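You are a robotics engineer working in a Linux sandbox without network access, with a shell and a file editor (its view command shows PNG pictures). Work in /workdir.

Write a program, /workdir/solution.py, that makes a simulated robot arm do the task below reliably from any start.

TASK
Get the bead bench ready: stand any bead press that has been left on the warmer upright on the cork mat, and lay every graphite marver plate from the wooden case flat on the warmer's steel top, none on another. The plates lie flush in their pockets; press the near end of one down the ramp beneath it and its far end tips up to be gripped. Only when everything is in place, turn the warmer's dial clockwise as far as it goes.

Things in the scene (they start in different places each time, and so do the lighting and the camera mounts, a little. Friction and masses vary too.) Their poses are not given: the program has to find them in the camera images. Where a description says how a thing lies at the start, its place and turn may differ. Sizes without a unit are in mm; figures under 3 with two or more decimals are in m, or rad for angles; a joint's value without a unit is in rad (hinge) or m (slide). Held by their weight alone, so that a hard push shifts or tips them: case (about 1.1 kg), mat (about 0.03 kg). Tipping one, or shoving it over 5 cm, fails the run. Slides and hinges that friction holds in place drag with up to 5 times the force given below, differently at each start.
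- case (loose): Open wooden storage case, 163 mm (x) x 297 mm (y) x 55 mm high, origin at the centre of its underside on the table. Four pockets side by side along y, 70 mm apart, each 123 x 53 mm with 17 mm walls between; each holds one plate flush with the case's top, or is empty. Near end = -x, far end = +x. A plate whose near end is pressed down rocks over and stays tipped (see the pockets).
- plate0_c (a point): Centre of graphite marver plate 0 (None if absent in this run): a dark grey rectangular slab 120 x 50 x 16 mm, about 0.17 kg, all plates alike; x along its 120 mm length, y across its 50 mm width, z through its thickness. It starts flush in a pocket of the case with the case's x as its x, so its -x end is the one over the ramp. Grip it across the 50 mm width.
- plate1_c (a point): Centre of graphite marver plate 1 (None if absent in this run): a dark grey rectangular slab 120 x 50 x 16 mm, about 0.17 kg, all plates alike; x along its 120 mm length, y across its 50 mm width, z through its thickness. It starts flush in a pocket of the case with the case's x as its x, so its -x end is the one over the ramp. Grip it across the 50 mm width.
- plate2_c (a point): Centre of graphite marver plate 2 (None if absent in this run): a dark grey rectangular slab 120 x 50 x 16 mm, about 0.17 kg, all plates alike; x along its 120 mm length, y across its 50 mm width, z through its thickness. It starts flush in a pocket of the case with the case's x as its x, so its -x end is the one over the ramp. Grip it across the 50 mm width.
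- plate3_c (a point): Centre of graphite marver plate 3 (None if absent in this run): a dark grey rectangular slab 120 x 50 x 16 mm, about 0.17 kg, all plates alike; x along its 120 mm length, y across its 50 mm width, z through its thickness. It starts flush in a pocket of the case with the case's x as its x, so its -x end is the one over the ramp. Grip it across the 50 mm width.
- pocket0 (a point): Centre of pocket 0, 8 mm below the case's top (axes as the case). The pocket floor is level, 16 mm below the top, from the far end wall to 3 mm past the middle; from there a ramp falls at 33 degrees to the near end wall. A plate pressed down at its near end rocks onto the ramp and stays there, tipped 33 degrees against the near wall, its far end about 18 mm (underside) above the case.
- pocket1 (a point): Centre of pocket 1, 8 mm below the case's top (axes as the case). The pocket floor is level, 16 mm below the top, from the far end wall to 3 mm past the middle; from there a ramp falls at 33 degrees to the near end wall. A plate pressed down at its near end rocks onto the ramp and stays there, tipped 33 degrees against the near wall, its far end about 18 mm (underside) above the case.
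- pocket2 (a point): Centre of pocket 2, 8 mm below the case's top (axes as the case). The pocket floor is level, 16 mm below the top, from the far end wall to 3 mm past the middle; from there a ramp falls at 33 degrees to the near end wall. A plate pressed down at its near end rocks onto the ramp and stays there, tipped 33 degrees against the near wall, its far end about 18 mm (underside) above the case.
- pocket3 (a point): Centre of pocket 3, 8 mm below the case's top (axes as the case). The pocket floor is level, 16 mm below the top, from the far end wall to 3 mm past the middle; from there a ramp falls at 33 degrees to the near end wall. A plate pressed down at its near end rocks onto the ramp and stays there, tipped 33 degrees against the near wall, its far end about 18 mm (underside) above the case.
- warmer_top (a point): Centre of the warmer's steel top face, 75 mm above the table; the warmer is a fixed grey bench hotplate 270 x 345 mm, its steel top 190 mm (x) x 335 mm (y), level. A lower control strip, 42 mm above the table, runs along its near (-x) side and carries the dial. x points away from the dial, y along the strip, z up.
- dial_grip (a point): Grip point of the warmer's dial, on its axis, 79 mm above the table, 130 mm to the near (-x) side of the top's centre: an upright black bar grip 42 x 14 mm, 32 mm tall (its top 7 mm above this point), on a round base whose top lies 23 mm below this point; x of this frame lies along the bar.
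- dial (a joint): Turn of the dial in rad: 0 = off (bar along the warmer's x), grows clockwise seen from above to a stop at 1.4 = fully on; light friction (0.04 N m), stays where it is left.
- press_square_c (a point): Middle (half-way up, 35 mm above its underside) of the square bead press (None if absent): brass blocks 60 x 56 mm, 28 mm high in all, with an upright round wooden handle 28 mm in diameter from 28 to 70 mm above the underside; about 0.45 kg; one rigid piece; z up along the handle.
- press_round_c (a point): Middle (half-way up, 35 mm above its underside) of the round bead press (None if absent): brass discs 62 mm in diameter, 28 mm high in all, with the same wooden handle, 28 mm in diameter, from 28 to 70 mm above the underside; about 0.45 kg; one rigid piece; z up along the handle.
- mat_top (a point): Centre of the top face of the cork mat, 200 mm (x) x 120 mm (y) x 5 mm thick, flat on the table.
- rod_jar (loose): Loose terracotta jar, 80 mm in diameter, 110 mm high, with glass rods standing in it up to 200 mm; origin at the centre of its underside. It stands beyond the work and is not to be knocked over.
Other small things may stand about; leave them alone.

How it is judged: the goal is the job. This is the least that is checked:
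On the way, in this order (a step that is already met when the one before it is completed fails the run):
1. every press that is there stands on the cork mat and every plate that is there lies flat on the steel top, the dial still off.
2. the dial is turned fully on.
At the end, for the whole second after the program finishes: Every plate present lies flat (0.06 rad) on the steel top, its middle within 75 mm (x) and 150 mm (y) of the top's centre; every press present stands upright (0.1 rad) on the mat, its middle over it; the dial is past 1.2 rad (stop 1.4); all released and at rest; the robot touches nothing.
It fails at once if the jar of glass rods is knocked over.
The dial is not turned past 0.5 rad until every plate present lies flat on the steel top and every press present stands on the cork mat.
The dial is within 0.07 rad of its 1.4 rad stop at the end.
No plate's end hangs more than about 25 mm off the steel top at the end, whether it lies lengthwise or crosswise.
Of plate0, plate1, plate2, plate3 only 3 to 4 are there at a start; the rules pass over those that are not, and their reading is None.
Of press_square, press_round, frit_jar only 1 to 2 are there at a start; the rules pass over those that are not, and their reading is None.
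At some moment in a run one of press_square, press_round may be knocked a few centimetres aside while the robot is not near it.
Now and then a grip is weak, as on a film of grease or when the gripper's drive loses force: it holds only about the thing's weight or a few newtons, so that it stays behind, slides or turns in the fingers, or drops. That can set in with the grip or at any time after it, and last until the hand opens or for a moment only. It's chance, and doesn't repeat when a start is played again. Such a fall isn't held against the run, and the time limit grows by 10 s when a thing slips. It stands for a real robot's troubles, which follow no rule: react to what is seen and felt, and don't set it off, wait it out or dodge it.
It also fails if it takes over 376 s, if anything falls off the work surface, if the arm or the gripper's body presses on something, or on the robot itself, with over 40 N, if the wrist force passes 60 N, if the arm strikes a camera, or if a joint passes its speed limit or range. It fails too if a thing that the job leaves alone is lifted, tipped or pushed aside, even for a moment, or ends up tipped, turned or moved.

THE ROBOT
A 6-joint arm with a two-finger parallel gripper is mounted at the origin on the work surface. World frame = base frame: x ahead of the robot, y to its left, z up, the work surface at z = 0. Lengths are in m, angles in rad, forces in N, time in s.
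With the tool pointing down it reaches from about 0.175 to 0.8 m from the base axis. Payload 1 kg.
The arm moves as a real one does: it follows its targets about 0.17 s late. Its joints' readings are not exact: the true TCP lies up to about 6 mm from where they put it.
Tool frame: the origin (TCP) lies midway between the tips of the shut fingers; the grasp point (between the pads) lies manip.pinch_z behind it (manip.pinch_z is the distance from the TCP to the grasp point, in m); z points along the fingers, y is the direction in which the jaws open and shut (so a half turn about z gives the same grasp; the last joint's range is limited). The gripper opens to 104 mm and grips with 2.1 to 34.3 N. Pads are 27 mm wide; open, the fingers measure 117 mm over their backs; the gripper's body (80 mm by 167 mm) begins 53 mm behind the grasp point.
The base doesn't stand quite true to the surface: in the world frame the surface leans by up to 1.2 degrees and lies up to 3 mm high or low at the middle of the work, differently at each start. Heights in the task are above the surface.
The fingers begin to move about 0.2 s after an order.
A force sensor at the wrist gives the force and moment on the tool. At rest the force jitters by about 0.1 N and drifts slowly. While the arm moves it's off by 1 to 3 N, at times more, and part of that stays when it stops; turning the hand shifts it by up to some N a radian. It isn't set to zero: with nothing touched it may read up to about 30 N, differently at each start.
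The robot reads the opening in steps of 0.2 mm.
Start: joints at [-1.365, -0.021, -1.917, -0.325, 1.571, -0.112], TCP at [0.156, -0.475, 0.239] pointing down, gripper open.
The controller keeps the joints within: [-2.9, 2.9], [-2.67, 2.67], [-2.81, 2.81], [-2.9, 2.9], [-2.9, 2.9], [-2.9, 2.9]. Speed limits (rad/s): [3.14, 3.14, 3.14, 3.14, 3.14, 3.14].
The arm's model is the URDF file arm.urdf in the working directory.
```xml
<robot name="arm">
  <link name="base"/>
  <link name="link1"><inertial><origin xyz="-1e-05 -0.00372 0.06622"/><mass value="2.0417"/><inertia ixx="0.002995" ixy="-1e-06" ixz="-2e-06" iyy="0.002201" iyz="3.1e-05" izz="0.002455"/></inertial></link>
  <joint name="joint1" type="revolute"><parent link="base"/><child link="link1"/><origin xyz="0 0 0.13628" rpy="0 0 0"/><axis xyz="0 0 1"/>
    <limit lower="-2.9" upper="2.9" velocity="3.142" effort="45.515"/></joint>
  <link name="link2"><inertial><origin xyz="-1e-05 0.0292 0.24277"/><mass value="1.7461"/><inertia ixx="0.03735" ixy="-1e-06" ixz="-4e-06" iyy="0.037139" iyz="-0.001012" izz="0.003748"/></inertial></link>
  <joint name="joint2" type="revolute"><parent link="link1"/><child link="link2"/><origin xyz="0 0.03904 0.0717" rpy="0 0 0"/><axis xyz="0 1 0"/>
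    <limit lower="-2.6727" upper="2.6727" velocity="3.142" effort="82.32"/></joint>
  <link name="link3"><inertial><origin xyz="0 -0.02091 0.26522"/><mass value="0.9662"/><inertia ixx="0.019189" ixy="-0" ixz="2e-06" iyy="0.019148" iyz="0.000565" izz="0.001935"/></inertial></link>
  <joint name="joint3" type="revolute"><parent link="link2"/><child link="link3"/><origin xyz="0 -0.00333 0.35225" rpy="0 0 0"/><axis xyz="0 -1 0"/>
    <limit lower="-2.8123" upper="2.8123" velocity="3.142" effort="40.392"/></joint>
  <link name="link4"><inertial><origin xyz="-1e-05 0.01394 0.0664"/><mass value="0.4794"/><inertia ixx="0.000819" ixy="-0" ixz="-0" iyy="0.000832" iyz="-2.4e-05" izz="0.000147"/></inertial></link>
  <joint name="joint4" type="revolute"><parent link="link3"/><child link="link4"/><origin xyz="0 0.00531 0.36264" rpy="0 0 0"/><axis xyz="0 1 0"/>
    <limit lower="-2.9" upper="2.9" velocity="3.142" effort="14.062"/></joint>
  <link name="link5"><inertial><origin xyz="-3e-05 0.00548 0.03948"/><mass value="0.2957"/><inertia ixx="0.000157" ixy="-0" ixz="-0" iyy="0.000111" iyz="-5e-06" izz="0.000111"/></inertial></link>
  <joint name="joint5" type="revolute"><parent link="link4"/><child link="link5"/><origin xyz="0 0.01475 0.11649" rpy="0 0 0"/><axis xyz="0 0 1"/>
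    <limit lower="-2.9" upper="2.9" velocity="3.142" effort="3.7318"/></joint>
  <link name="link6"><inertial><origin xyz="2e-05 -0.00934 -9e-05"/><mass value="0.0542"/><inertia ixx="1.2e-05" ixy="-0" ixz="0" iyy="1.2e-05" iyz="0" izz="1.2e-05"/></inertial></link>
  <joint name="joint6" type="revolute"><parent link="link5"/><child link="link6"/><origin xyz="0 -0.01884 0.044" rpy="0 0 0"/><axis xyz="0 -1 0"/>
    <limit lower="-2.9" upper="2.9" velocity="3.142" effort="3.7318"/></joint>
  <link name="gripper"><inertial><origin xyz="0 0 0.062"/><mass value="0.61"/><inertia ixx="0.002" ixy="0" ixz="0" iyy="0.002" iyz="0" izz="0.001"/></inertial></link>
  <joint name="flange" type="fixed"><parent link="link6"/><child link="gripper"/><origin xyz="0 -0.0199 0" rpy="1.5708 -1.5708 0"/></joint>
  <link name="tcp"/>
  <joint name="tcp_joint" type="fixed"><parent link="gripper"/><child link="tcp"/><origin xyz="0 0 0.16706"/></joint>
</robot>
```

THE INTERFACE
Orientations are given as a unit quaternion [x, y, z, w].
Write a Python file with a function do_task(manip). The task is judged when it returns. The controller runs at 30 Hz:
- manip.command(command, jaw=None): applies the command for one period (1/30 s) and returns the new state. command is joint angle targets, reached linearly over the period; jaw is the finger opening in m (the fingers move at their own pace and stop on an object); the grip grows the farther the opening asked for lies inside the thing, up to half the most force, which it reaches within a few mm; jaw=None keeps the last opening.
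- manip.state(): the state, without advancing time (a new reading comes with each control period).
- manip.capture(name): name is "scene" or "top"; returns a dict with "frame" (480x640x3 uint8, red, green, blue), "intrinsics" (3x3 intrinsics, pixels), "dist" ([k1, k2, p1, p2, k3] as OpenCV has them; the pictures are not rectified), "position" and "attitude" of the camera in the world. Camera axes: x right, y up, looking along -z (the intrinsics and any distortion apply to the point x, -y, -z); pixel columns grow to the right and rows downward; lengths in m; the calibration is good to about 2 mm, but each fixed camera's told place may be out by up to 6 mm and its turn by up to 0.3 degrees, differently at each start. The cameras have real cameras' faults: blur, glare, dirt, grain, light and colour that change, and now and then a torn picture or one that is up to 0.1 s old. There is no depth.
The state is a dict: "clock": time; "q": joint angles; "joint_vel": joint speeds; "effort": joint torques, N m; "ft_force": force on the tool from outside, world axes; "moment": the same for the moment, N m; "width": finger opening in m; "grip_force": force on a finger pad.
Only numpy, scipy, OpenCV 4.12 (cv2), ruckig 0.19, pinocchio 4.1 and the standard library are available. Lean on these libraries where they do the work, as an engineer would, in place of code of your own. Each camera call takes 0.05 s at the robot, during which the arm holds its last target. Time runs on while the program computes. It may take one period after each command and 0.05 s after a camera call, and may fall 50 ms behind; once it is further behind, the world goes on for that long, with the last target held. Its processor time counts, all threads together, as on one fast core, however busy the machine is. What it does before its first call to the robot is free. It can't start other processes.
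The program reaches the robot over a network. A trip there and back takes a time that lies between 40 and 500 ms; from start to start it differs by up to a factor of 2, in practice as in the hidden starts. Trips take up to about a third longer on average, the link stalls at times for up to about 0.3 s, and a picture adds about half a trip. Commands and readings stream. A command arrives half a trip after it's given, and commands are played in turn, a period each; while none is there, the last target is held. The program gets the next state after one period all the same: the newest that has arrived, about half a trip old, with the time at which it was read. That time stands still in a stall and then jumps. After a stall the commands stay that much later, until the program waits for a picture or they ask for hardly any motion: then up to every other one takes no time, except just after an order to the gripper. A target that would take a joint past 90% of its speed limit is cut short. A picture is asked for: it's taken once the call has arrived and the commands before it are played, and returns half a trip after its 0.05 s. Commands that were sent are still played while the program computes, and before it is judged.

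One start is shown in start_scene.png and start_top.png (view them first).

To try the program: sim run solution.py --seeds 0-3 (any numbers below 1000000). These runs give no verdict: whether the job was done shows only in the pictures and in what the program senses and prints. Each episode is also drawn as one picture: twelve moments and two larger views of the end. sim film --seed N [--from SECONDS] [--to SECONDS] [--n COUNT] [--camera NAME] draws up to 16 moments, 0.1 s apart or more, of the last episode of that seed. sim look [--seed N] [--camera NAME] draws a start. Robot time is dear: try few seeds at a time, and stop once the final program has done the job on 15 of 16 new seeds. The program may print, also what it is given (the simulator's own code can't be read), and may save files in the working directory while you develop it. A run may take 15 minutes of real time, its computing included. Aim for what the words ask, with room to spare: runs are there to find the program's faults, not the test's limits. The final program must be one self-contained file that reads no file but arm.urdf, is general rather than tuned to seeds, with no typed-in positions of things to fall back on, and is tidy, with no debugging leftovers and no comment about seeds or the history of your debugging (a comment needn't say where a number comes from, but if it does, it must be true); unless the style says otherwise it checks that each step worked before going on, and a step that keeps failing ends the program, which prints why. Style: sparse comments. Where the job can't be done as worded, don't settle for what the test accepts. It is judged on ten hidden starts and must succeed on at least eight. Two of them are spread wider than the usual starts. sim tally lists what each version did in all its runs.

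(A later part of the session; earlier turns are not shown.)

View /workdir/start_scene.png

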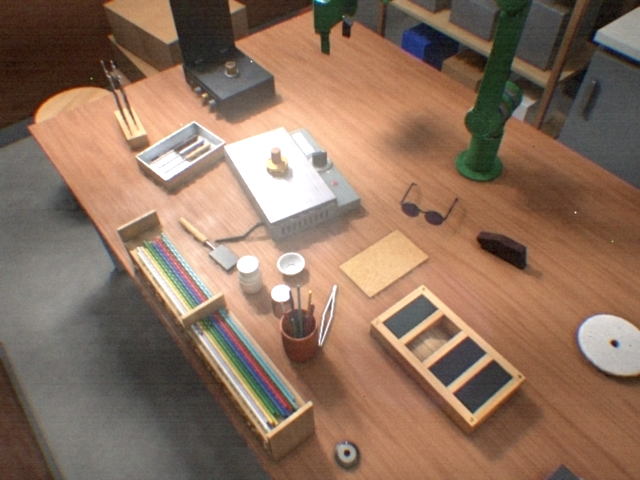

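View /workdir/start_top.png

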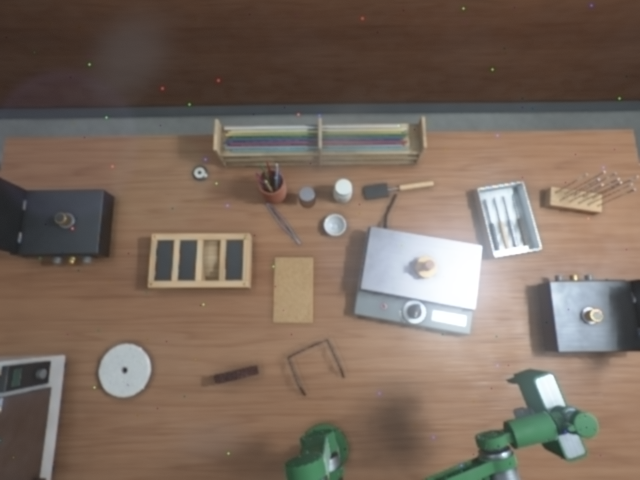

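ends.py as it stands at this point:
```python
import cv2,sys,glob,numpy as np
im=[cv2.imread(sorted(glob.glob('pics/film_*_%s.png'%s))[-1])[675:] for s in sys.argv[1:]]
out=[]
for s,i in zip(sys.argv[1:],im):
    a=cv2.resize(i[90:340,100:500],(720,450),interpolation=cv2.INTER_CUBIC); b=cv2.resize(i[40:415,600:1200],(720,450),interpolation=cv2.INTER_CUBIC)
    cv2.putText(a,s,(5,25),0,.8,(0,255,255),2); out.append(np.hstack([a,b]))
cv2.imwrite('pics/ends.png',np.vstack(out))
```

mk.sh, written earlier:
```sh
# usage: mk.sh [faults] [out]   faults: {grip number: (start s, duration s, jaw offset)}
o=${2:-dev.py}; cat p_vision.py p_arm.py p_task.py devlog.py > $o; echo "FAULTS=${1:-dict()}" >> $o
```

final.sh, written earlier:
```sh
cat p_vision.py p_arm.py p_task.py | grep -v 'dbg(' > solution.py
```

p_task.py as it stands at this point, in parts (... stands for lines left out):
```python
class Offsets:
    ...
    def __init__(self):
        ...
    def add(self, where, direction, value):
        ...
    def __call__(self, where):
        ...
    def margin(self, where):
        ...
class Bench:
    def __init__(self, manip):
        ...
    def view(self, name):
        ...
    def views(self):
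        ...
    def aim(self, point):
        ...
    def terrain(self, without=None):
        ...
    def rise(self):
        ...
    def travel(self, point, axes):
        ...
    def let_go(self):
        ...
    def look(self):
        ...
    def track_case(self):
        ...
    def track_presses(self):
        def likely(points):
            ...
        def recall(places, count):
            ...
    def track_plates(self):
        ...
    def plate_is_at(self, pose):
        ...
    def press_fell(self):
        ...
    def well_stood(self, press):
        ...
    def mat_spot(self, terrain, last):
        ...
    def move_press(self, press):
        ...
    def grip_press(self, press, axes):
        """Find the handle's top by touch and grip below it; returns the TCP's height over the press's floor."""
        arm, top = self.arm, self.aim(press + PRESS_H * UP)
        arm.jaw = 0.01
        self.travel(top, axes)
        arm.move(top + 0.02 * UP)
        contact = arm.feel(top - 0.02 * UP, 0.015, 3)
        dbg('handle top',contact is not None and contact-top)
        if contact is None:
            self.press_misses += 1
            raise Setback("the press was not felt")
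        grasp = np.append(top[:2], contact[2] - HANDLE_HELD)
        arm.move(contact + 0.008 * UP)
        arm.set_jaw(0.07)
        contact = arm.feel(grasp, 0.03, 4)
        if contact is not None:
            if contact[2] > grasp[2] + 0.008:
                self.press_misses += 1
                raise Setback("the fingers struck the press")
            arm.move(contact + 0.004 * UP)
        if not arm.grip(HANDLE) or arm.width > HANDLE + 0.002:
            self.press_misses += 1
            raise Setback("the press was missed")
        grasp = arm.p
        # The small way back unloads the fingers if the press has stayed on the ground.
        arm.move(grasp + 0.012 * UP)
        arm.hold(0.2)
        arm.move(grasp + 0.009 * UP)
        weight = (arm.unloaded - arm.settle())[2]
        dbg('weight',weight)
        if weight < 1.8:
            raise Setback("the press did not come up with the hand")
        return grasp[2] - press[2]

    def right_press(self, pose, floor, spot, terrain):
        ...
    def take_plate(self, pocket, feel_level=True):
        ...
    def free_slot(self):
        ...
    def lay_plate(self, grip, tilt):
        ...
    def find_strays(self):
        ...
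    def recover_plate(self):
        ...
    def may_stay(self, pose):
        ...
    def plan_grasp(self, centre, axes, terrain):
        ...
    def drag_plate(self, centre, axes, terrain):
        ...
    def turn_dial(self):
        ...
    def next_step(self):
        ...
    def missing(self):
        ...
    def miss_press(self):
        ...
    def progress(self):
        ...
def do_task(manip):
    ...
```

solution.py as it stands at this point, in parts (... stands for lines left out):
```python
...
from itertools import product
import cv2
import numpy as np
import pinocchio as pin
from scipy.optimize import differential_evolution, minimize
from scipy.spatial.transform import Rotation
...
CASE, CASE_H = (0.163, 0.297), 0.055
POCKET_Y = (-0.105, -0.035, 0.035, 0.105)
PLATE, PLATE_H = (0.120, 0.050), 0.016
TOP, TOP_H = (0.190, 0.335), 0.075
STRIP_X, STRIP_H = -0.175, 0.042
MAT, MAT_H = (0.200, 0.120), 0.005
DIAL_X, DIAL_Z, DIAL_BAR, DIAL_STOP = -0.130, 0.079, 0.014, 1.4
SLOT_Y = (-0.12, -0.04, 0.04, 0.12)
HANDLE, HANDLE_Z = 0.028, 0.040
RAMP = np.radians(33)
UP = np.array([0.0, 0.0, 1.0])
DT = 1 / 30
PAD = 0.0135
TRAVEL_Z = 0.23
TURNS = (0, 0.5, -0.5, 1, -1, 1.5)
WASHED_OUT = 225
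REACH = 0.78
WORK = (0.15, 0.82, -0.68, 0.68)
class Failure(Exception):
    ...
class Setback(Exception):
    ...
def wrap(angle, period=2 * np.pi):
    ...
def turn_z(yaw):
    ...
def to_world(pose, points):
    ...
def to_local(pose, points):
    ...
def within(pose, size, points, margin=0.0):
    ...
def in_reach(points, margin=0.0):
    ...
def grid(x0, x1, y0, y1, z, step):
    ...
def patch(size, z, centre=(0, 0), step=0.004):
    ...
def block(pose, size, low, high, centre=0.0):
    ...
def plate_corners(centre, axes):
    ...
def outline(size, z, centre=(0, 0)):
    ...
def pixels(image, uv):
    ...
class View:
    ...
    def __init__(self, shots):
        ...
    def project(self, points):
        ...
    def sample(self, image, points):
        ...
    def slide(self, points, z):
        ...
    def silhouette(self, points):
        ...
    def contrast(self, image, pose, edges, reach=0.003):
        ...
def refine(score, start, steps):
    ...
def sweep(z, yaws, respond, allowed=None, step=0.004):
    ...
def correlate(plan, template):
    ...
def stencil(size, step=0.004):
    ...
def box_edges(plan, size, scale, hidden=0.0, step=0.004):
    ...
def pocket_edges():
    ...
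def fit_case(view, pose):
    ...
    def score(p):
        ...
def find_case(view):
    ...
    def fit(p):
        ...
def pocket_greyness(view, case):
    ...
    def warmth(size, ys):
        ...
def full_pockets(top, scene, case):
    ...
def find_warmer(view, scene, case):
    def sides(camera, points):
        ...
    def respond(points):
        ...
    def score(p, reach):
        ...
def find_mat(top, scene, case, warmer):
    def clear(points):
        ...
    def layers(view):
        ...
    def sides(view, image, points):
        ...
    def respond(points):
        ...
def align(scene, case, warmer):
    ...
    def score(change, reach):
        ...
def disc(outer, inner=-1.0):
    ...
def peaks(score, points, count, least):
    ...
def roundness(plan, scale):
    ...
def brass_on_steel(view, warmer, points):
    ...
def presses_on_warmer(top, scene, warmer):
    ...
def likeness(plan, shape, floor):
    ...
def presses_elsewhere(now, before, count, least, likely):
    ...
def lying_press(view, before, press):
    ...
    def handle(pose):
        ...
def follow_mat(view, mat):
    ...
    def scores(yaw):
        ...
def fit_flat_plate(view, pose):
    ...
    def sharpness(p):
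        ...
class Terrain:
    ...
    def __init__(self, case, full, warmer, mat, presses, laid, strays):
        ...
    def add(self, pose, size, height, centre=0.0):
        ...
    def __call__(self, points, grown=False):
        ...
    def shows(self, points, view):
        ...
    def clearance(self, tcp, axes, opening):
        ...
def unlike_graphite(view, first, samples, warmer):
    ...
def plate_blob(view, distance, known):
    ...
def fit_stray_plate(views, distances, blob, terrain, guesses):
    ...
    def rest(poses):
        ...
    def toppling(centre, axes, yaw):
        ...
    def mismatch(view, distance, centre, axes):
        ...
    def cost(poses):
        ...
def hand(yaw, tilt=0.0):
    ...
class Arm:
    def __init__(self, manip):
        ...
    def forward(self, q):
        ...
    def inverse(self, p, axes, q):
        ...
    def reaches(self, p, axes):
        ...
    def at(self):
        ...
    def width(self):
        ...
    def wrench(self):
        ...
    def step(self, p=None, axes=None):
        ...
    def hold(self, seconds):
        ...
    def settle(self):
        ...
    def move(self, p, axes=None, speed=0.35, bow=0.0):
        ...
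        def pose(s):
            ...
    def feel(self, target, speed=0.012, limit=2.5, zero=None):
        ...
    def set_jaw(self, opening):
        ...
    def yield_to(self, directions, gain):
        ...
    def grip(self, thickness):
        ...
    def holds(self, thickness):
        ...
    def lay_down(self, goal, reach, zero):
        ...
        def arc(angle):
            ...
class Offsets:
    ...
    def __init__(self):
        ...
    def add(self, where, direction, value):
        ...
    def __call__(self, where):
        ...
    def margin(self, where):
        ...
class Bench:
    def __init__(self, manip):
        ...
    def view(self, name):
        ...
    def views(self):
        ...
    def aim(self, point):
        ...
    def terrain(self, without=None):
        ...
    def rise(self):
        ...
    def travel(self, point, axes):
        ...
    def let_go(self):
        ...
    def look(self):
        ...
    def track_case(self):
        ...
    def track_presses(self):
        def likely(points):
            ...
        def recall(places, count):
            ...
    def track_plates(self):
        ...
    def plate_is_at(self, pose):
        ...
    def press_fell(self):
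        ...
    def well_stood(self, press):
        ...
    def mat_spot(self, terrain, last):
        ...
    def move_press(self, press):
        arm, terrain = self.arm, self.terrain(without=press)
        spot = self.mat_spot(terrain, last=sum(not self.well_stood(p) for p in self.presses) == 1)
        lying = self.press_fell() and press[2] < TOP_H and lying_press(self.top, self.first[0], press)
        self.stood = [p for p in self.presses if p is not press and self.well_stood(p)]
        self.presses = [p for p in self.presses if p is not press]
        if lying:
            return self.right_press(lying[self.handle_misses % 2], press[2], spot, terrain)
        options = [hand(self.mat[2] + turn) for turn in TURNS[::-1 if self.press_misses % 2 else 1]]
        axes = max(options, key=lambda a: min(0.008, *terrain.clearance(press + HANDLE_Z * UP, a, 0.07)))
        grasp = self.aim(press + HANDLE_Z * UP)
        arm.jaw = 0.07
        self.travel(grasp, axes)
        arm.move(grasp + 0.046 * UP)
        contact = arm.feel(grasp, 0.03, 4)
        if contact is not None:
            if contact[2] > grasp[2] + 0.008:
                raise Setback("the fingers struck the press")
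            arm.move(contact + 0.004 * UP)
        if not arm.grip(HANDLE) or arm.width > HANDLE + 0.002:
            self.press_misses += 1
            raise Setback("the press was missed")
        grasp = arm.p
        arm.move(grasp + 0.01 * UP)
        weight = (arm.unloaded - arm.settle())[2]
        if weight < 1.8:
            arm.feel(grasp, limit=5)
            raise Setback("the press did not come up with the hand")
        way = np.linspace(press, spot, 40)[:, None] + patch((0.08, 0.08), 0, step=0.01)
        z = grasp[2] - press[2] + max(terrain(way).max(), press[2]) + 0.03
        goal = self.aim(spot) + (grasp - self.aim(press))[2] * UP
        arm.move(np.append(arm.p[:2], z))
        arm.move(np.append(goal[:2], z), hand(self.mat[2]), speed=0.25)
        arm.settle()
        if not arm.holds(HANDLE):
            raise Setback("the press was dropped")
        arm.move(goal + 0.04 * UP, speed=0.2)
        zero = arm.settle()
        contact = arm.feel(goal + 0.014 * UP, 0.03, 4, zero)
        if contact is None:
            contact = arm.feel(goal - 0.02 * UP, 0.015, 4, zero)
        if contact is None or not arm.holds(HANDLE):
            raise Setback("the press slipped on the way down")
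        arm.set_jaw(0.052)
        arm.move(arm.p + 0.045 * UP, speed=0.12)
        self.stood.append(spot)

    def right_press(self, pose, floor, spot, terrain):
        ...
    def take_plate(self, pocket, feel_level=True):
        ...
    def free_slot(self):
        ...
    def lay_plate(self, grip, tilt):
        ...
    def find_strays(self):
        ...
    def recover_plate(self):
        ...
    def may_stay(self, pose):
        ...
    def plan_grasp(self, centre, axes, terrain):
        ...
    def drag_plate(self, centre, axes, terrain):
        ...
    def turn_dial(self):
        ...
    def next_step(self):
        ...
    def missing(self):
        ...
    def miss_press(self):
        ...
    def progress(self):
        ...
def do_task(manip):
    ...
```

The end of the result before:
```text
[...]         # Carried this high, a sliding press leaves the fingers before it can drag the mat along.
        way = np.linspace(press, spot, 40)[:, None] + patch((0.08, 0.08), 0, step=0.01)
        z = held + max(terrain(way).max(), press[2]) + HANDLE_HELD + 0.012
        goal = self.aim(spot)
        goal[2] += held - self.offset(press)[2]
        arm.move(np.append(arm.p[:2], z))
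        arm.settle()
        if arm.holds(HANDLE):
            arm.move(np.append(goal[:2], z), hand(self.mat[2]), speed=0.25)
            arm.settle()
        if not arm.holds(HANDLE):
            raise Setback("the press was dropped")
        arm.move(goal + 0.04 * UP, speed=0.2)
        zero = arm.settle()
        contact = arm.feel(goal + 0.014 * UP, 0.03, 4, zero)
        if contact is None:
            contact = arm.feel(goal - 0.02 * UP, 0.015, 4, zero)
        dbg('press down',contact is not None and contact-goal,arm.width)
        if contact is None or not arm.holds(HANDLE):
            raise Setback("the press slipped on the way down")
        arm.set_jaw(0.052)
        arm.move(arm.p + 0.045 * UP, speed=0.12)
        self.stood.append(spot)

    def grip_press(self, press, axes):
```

```bash
cd /workdir && python - <<'E'
s=open('p_task.py').read()
a='''        if weight < 1.8:
'''
s=s.replace(a,a+"            arm.feel(grasp, limit=5)\n")
open('p_task.py','w').write(s)
E
sh mk.sh '{"presses":1}'; sim run dev.py --seeds 207,203,11 | grep -v -e align -e pockets -e ' peak ' -e ' warmer '; python ends.py 207 203 11; sim tally | tail -3
```

View /workdir/pics/ends.png

```text
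seed 207: ran (54.83 s, 3.08 s of it while the program computed)
  peaks (forces smoothed over 0.04 s; joint_speed as a share of its limit): {'wrist_N': 15.6, 'joint_speed': 0.37}
  printed:
    data/run_5859175577.pkl
       0.0 [0.4551, -0.2501, 0.252] [0.522, 0.296, 0.0735] [0.434, 0.032, 0.0] [0, 1, 2, 3]
      10.4 handle top [0.0004, 0.0002, 0.008]
      16.1 grip 0.0276 17.1479 [-0.4035, 0.6922, 0.7662, 0.0814, 0.0752, 0.0051]
      17.3 weight 5.7266
      24.7 press down [0.0008, -0.0, 0.0004] 0.0276
      28.4 presses [-0.0149, -0.0694, 0.0]
      34.3 handle top [0.0007, -0.0001, 0.0135]
      40.1 grip 0.0288 16.6311 [-1.0355, -0.1308, 2.6312, -0.006, 0.1547, 0.0003]
      41.4 weight 5.6954
      47.4 press down [0.0014, 0.0001, -0.0018] 0.0279
      51.2 presses [-0.0165, 0.0028, 0.005]
      51.2 The bench is ready.
seed 203: ran (74.42 s, 3.66 s of it while the program computed)
  peaks (forces smoothed over 0.04 s; joint_speed as a share of its limit): {'wrist_N': 13.99, 'joint_speed': 0.4}
  printed:
    data/run_5859175208.pkl
       0.0 [0.5057, -0.2899, -0.0226] [0.5081, 0.2972, -0.0247] [0.526, 0.008, 0.0] [0, 2, 3]
      10.4 handle top [0.0008, 0.0003, 0.0033]
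      16.1 grip 0.0276 17.1558 [-0.055, -0.4277, -0.0841, -0.1636, -0.0353, 0.0023]
      17.3 weight 5.8057
      24.4 press down [0.0013, -0.0, 0.0026] 0.0276
      28.7 presses [-0.0159, 0.3122, 0.075] [0.0428, 0.0088, 0.005]
      35.5 handle top [0.0008, 0.0004, 0.003]
      41.1 grip 0.0276 17.1537 [0.3209, -0.2765, 0.183, -0.0986, -0.0433, -0.001]
      42.1 weight 3.4513
      43.2 moving a press: the press was dropped
      46.2 presses [-0.0177, 0.3158, 0.075] [0.0428, 0.009, 0.005]
      52.7 handle top [0.0007, 0.0004, 0.0029]
      58.4 grip 0.0276 17.1543 [0.5131, 0.1703, -0.0085, -0.1138, -0.0288, -0.0029]
      59.5 weight 4.1201
      66.9 press down [0.0006, -0.0, 0.0021] 0.0276
      71.0 presses [-0.0332, 0.0083, 0.005] [0.0444, 0.009, 0.005]
      71.0 The bench is ready.
seed 11: ran (31.47 s, 2.99 s of it while the program computed)
  peaks (forces smoothed over 0.04 s; joint_speed as a share of its limit): {'wrist_N': 16.33, 'joint_speed': 0.35}
  printed:
    data/run_5859174012.pkl
       0.0 [0.4081, 0.2523, 0.0367] [0.508, -0.2772, 0.1444] [0.4165, -0.0023, 0.05] [0, 1, 2, 3]
       9.2 handle top [0.0007, -0.0004, 0.0034]
      14.9 grip 0.0274 17.1456 [-0.5328, 0.2561, 0.8745, -0.0574, 0.0885, 0.0051]
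      16.1 weight 4.4392
      24.1 press down [0.0011, -0.0, -0.0044] 0.0274
      27.8 presses [-0.0104, 0.0002, 0.005]
      27.8 The bench is ready.
seed 11 drawn, picture: /workdir/pics/film_62_11.png
seed 203 drawn, picture: /workdir/pics/film_62_203.png
seed 207 drawn, picture: /workdir/pics/film_62_207.png
3 run
version 16, solution.py as it stands: 7 runs, on seeds 200-205,207; peak wrist force 25 N, highest fall 0 mm, largest shift of a thing to be left alone 9 mm
version 17, dev.py: 1 runs, on seeds 207; peak wrist force 18 N, highest fall 0 mm, largest shift of a thing to be left alone 0 mm
version 18, dev.py: 3 runs, on seeds 11,203,207; peak wrist force 16 N, highest fall 0 mm, largest shift of a thing to be left alone 0 mm
```

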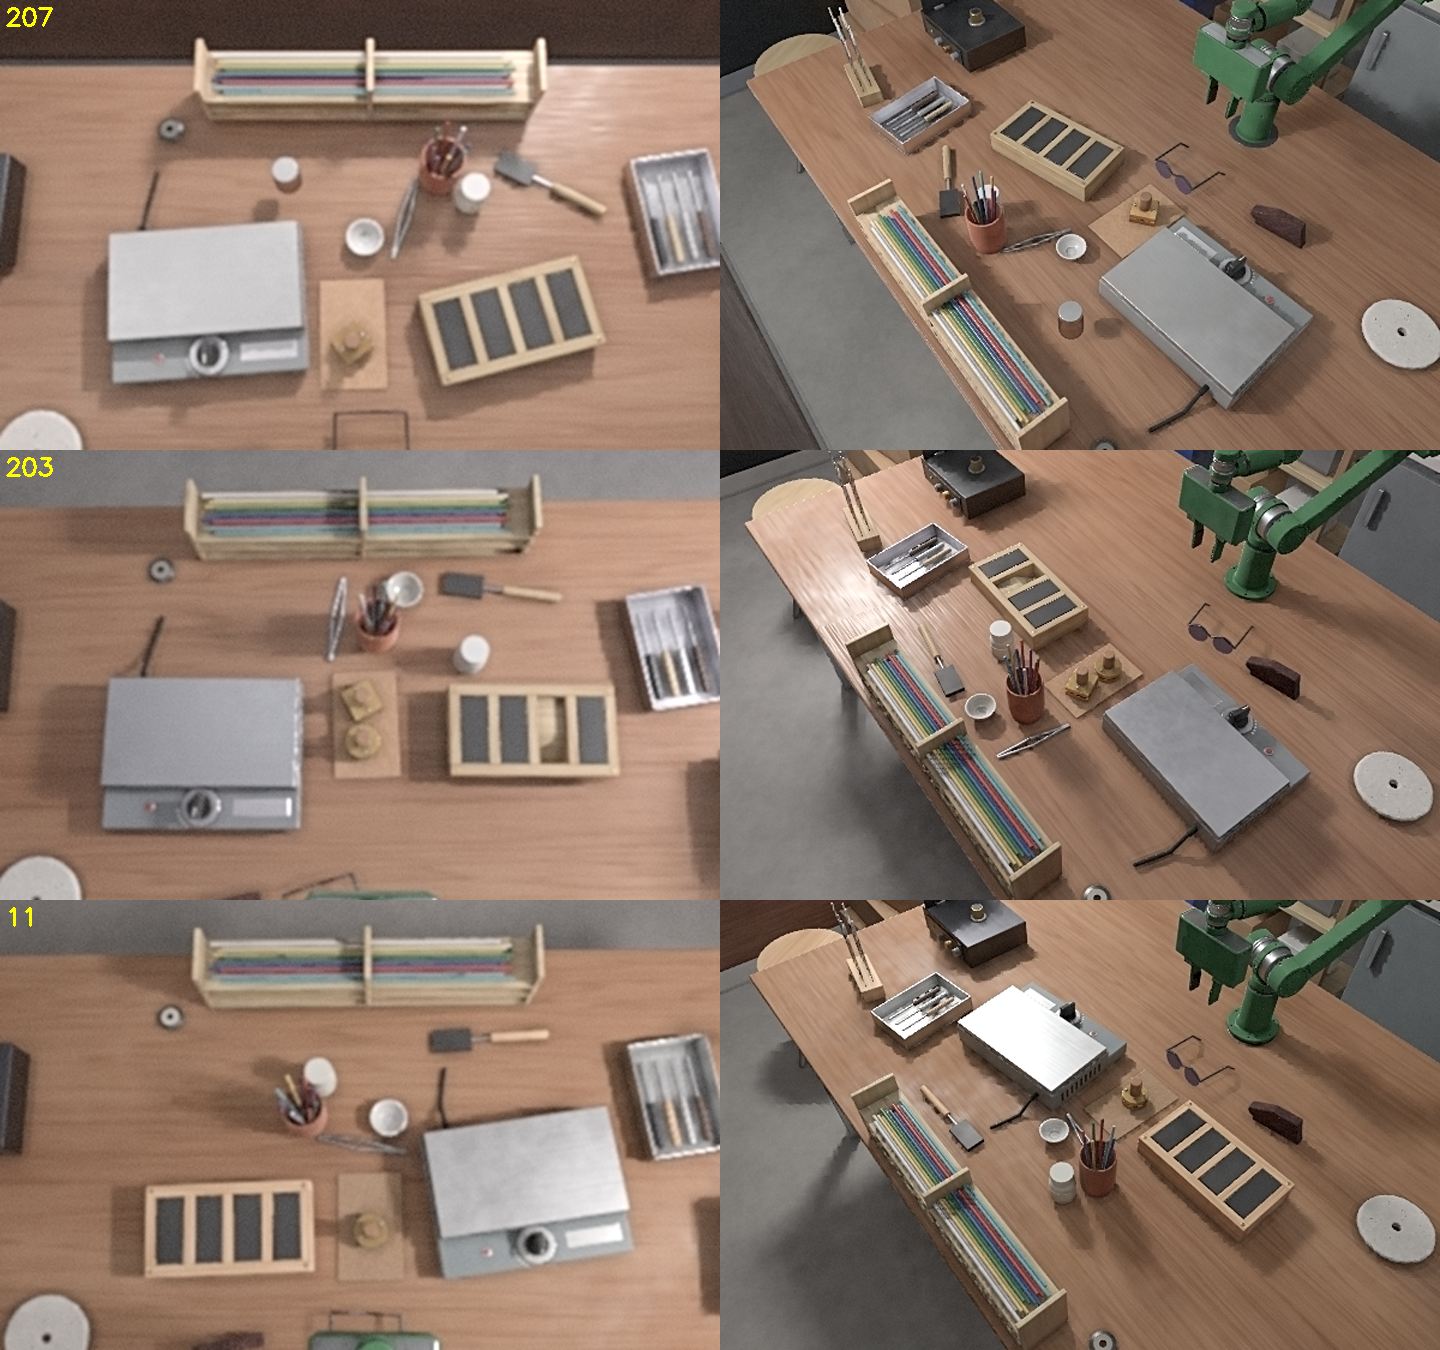

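```bash
cd /workdir && sed -i 's/arm.move(top + 0.02 \* UP)/arm.move(top + 0.026 * UP)/' p_task.py && sh final.sh && sim run solution.py --seeds 300-303 | grep -v drawn; sed -i 's/^im=\[/sys.argv=[a for i,a in enumerate(sys.argv) if not i or glob.glob("pics\/film_*_%s.png"%a)]\nim=[/' ends.py; python ends.py 300 301 302 303; sim tally | tail -1
```

View /workdir/pics/ends.png

```text
seed 300: ran (180.34 s, 4.57 s of it while the program computed)
  peaks (forces smoothed over 0.04 s; joint_speed as a share of its limit): {'wrist_N': 16.26, 'joint_speed': 0.46}
  printed:
    The bench is ready.
seed 301: refused: no start without overlap in 40 draws; the last: tweezers (tweezers_c1) and rod_jar (rod_jar_c0) overlap by 5.0 mm
seed 302: ran (157.04 s, 6.31 s of it while the program computed)
  peaks (forces smoothed over 0.04 s; joint_speed as a share of its limit): {'wrist_N': 15.02, 'joint_speed': 0.47}
  printed:
    moving a plate: the plate was dropped
    The bench is ready.
seed 303: ran (190.34 s, 4.83 s of it while the program computed)
  peaks (forces smoothed over 0.04 s; joint_speed as a share of its limit): {'wrist_N': 17.84, 'joint_speed': 0.49}
  printed:
    The bench is ready.
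4 run; prints shown for 3 of 4 runs
version 19, solution.py as it stands: 3 runs, on seeds 300,302-303; peak wrist force 18 N, highest fall 0 mm, largest shift of a thing to be left alone 5 mm
```

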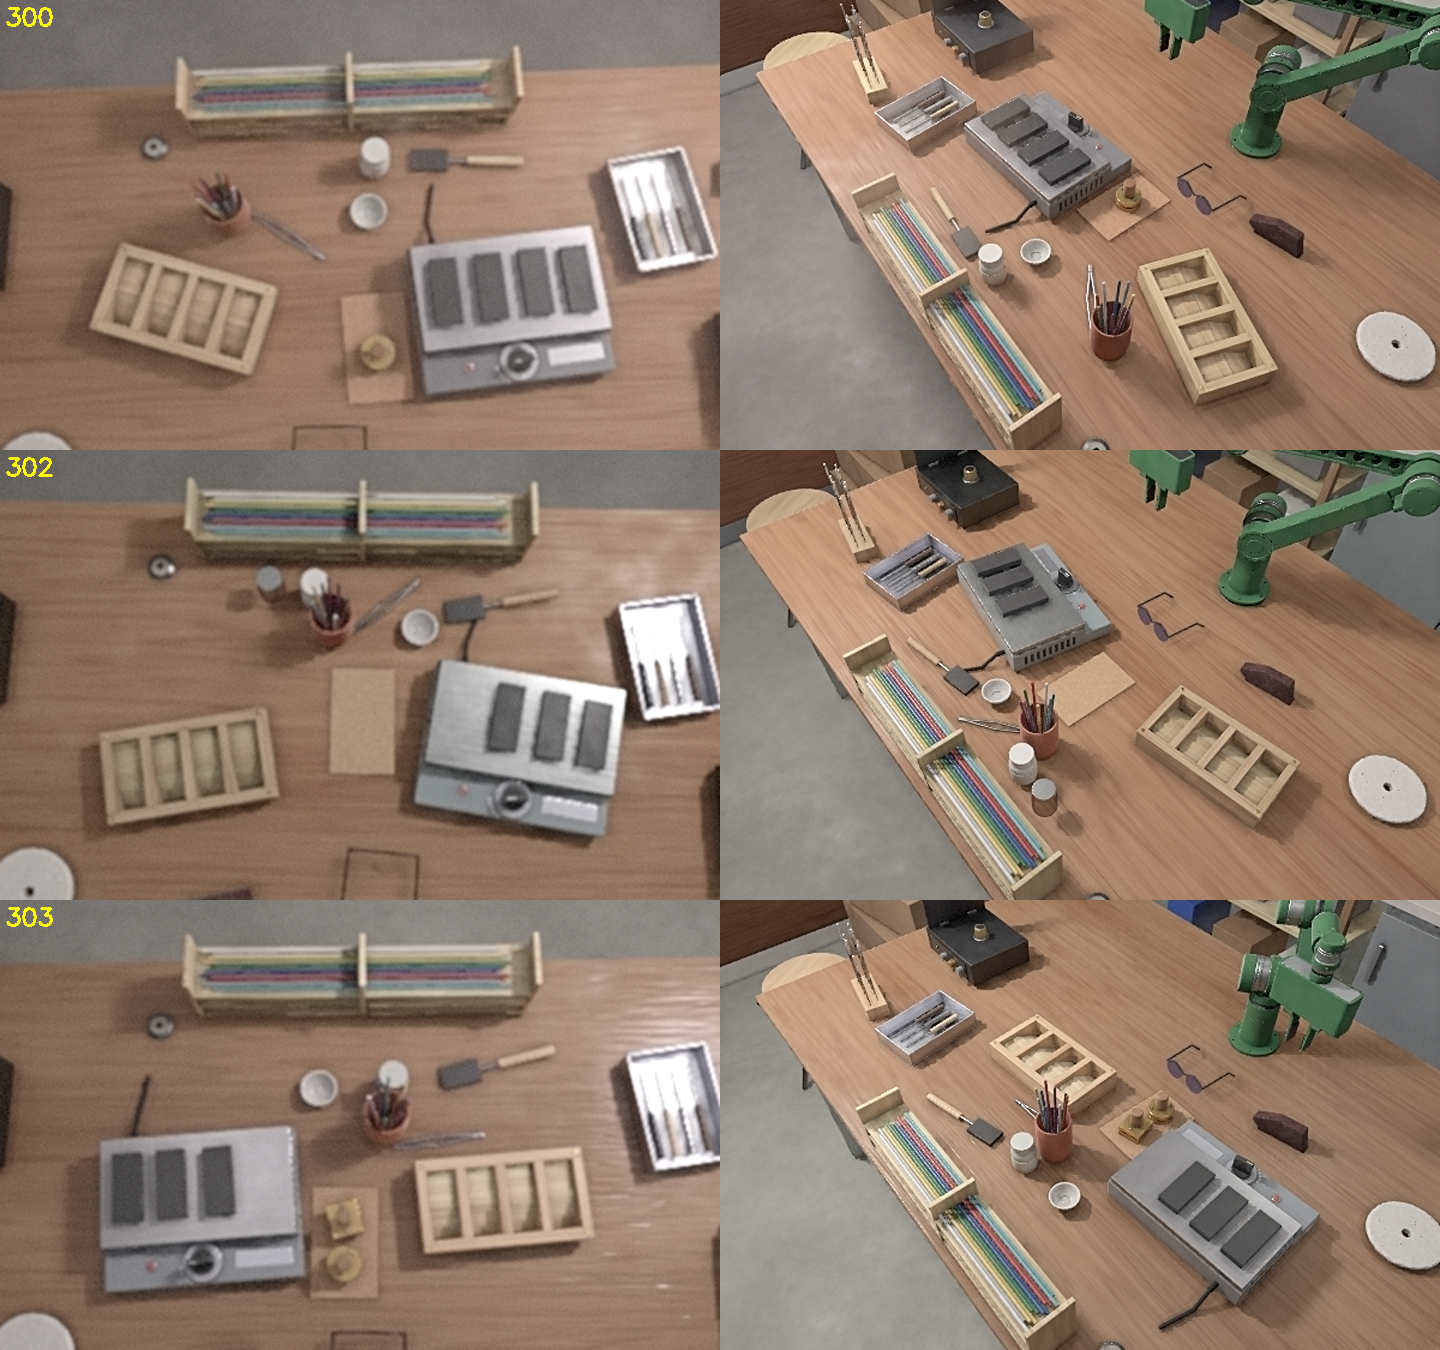

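```bash
cd /workdir && sim run solution.py --seeds 304-307 | grep -v drawn; python ends.py 304 305 306 307; sim tally | tail -1
```

View /workdir/pics/ends.png

```text
seed 304: ran (178.99 s, 4.47 s of it while the program computed)
  peaks (forces smoothed over 0.04 s; joint_speed as a share of its limit): {'wrist_N': 15.31, 'joint_speed': 0.47}
  printed:
    The bench is ready.
seed 305: ran (170.62 s, 4.47 s of it while the program computed)
  peaks (forces smoothed over 0.04 s; joint_speed as a share of its limit): {'wrist_N': 18.26, 'joint_speed': 0.5}
  printed:
    The bench is ready.
seed 306: ran (186.6 s, 4.88 s of it while the program computed)
  peaks (forces smoothed over 0.04 s; joint_speed as a share of its limit): {'wrist_N': 20.6, 'joint_speed': 0.5}
  printed:
    moving a press: the press was dropped
    The bench is ready.
seed 307: ran (141.96 s, 4.17 s of it while the program computed)
  peaks (forces smoothed over 0.04 s; joint_speed as a share of its limit): {'wrist_N': 18.4, 'joint_speed': 0.49}
  printed:
    The bench is ready.
4 run
version 19, solution.py as it stands: 7 runs, on seeds 300,302-307; peak wrist force 21 N, highest fall 0 mm, largest shift of a thing to be left alone 5 mm
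```

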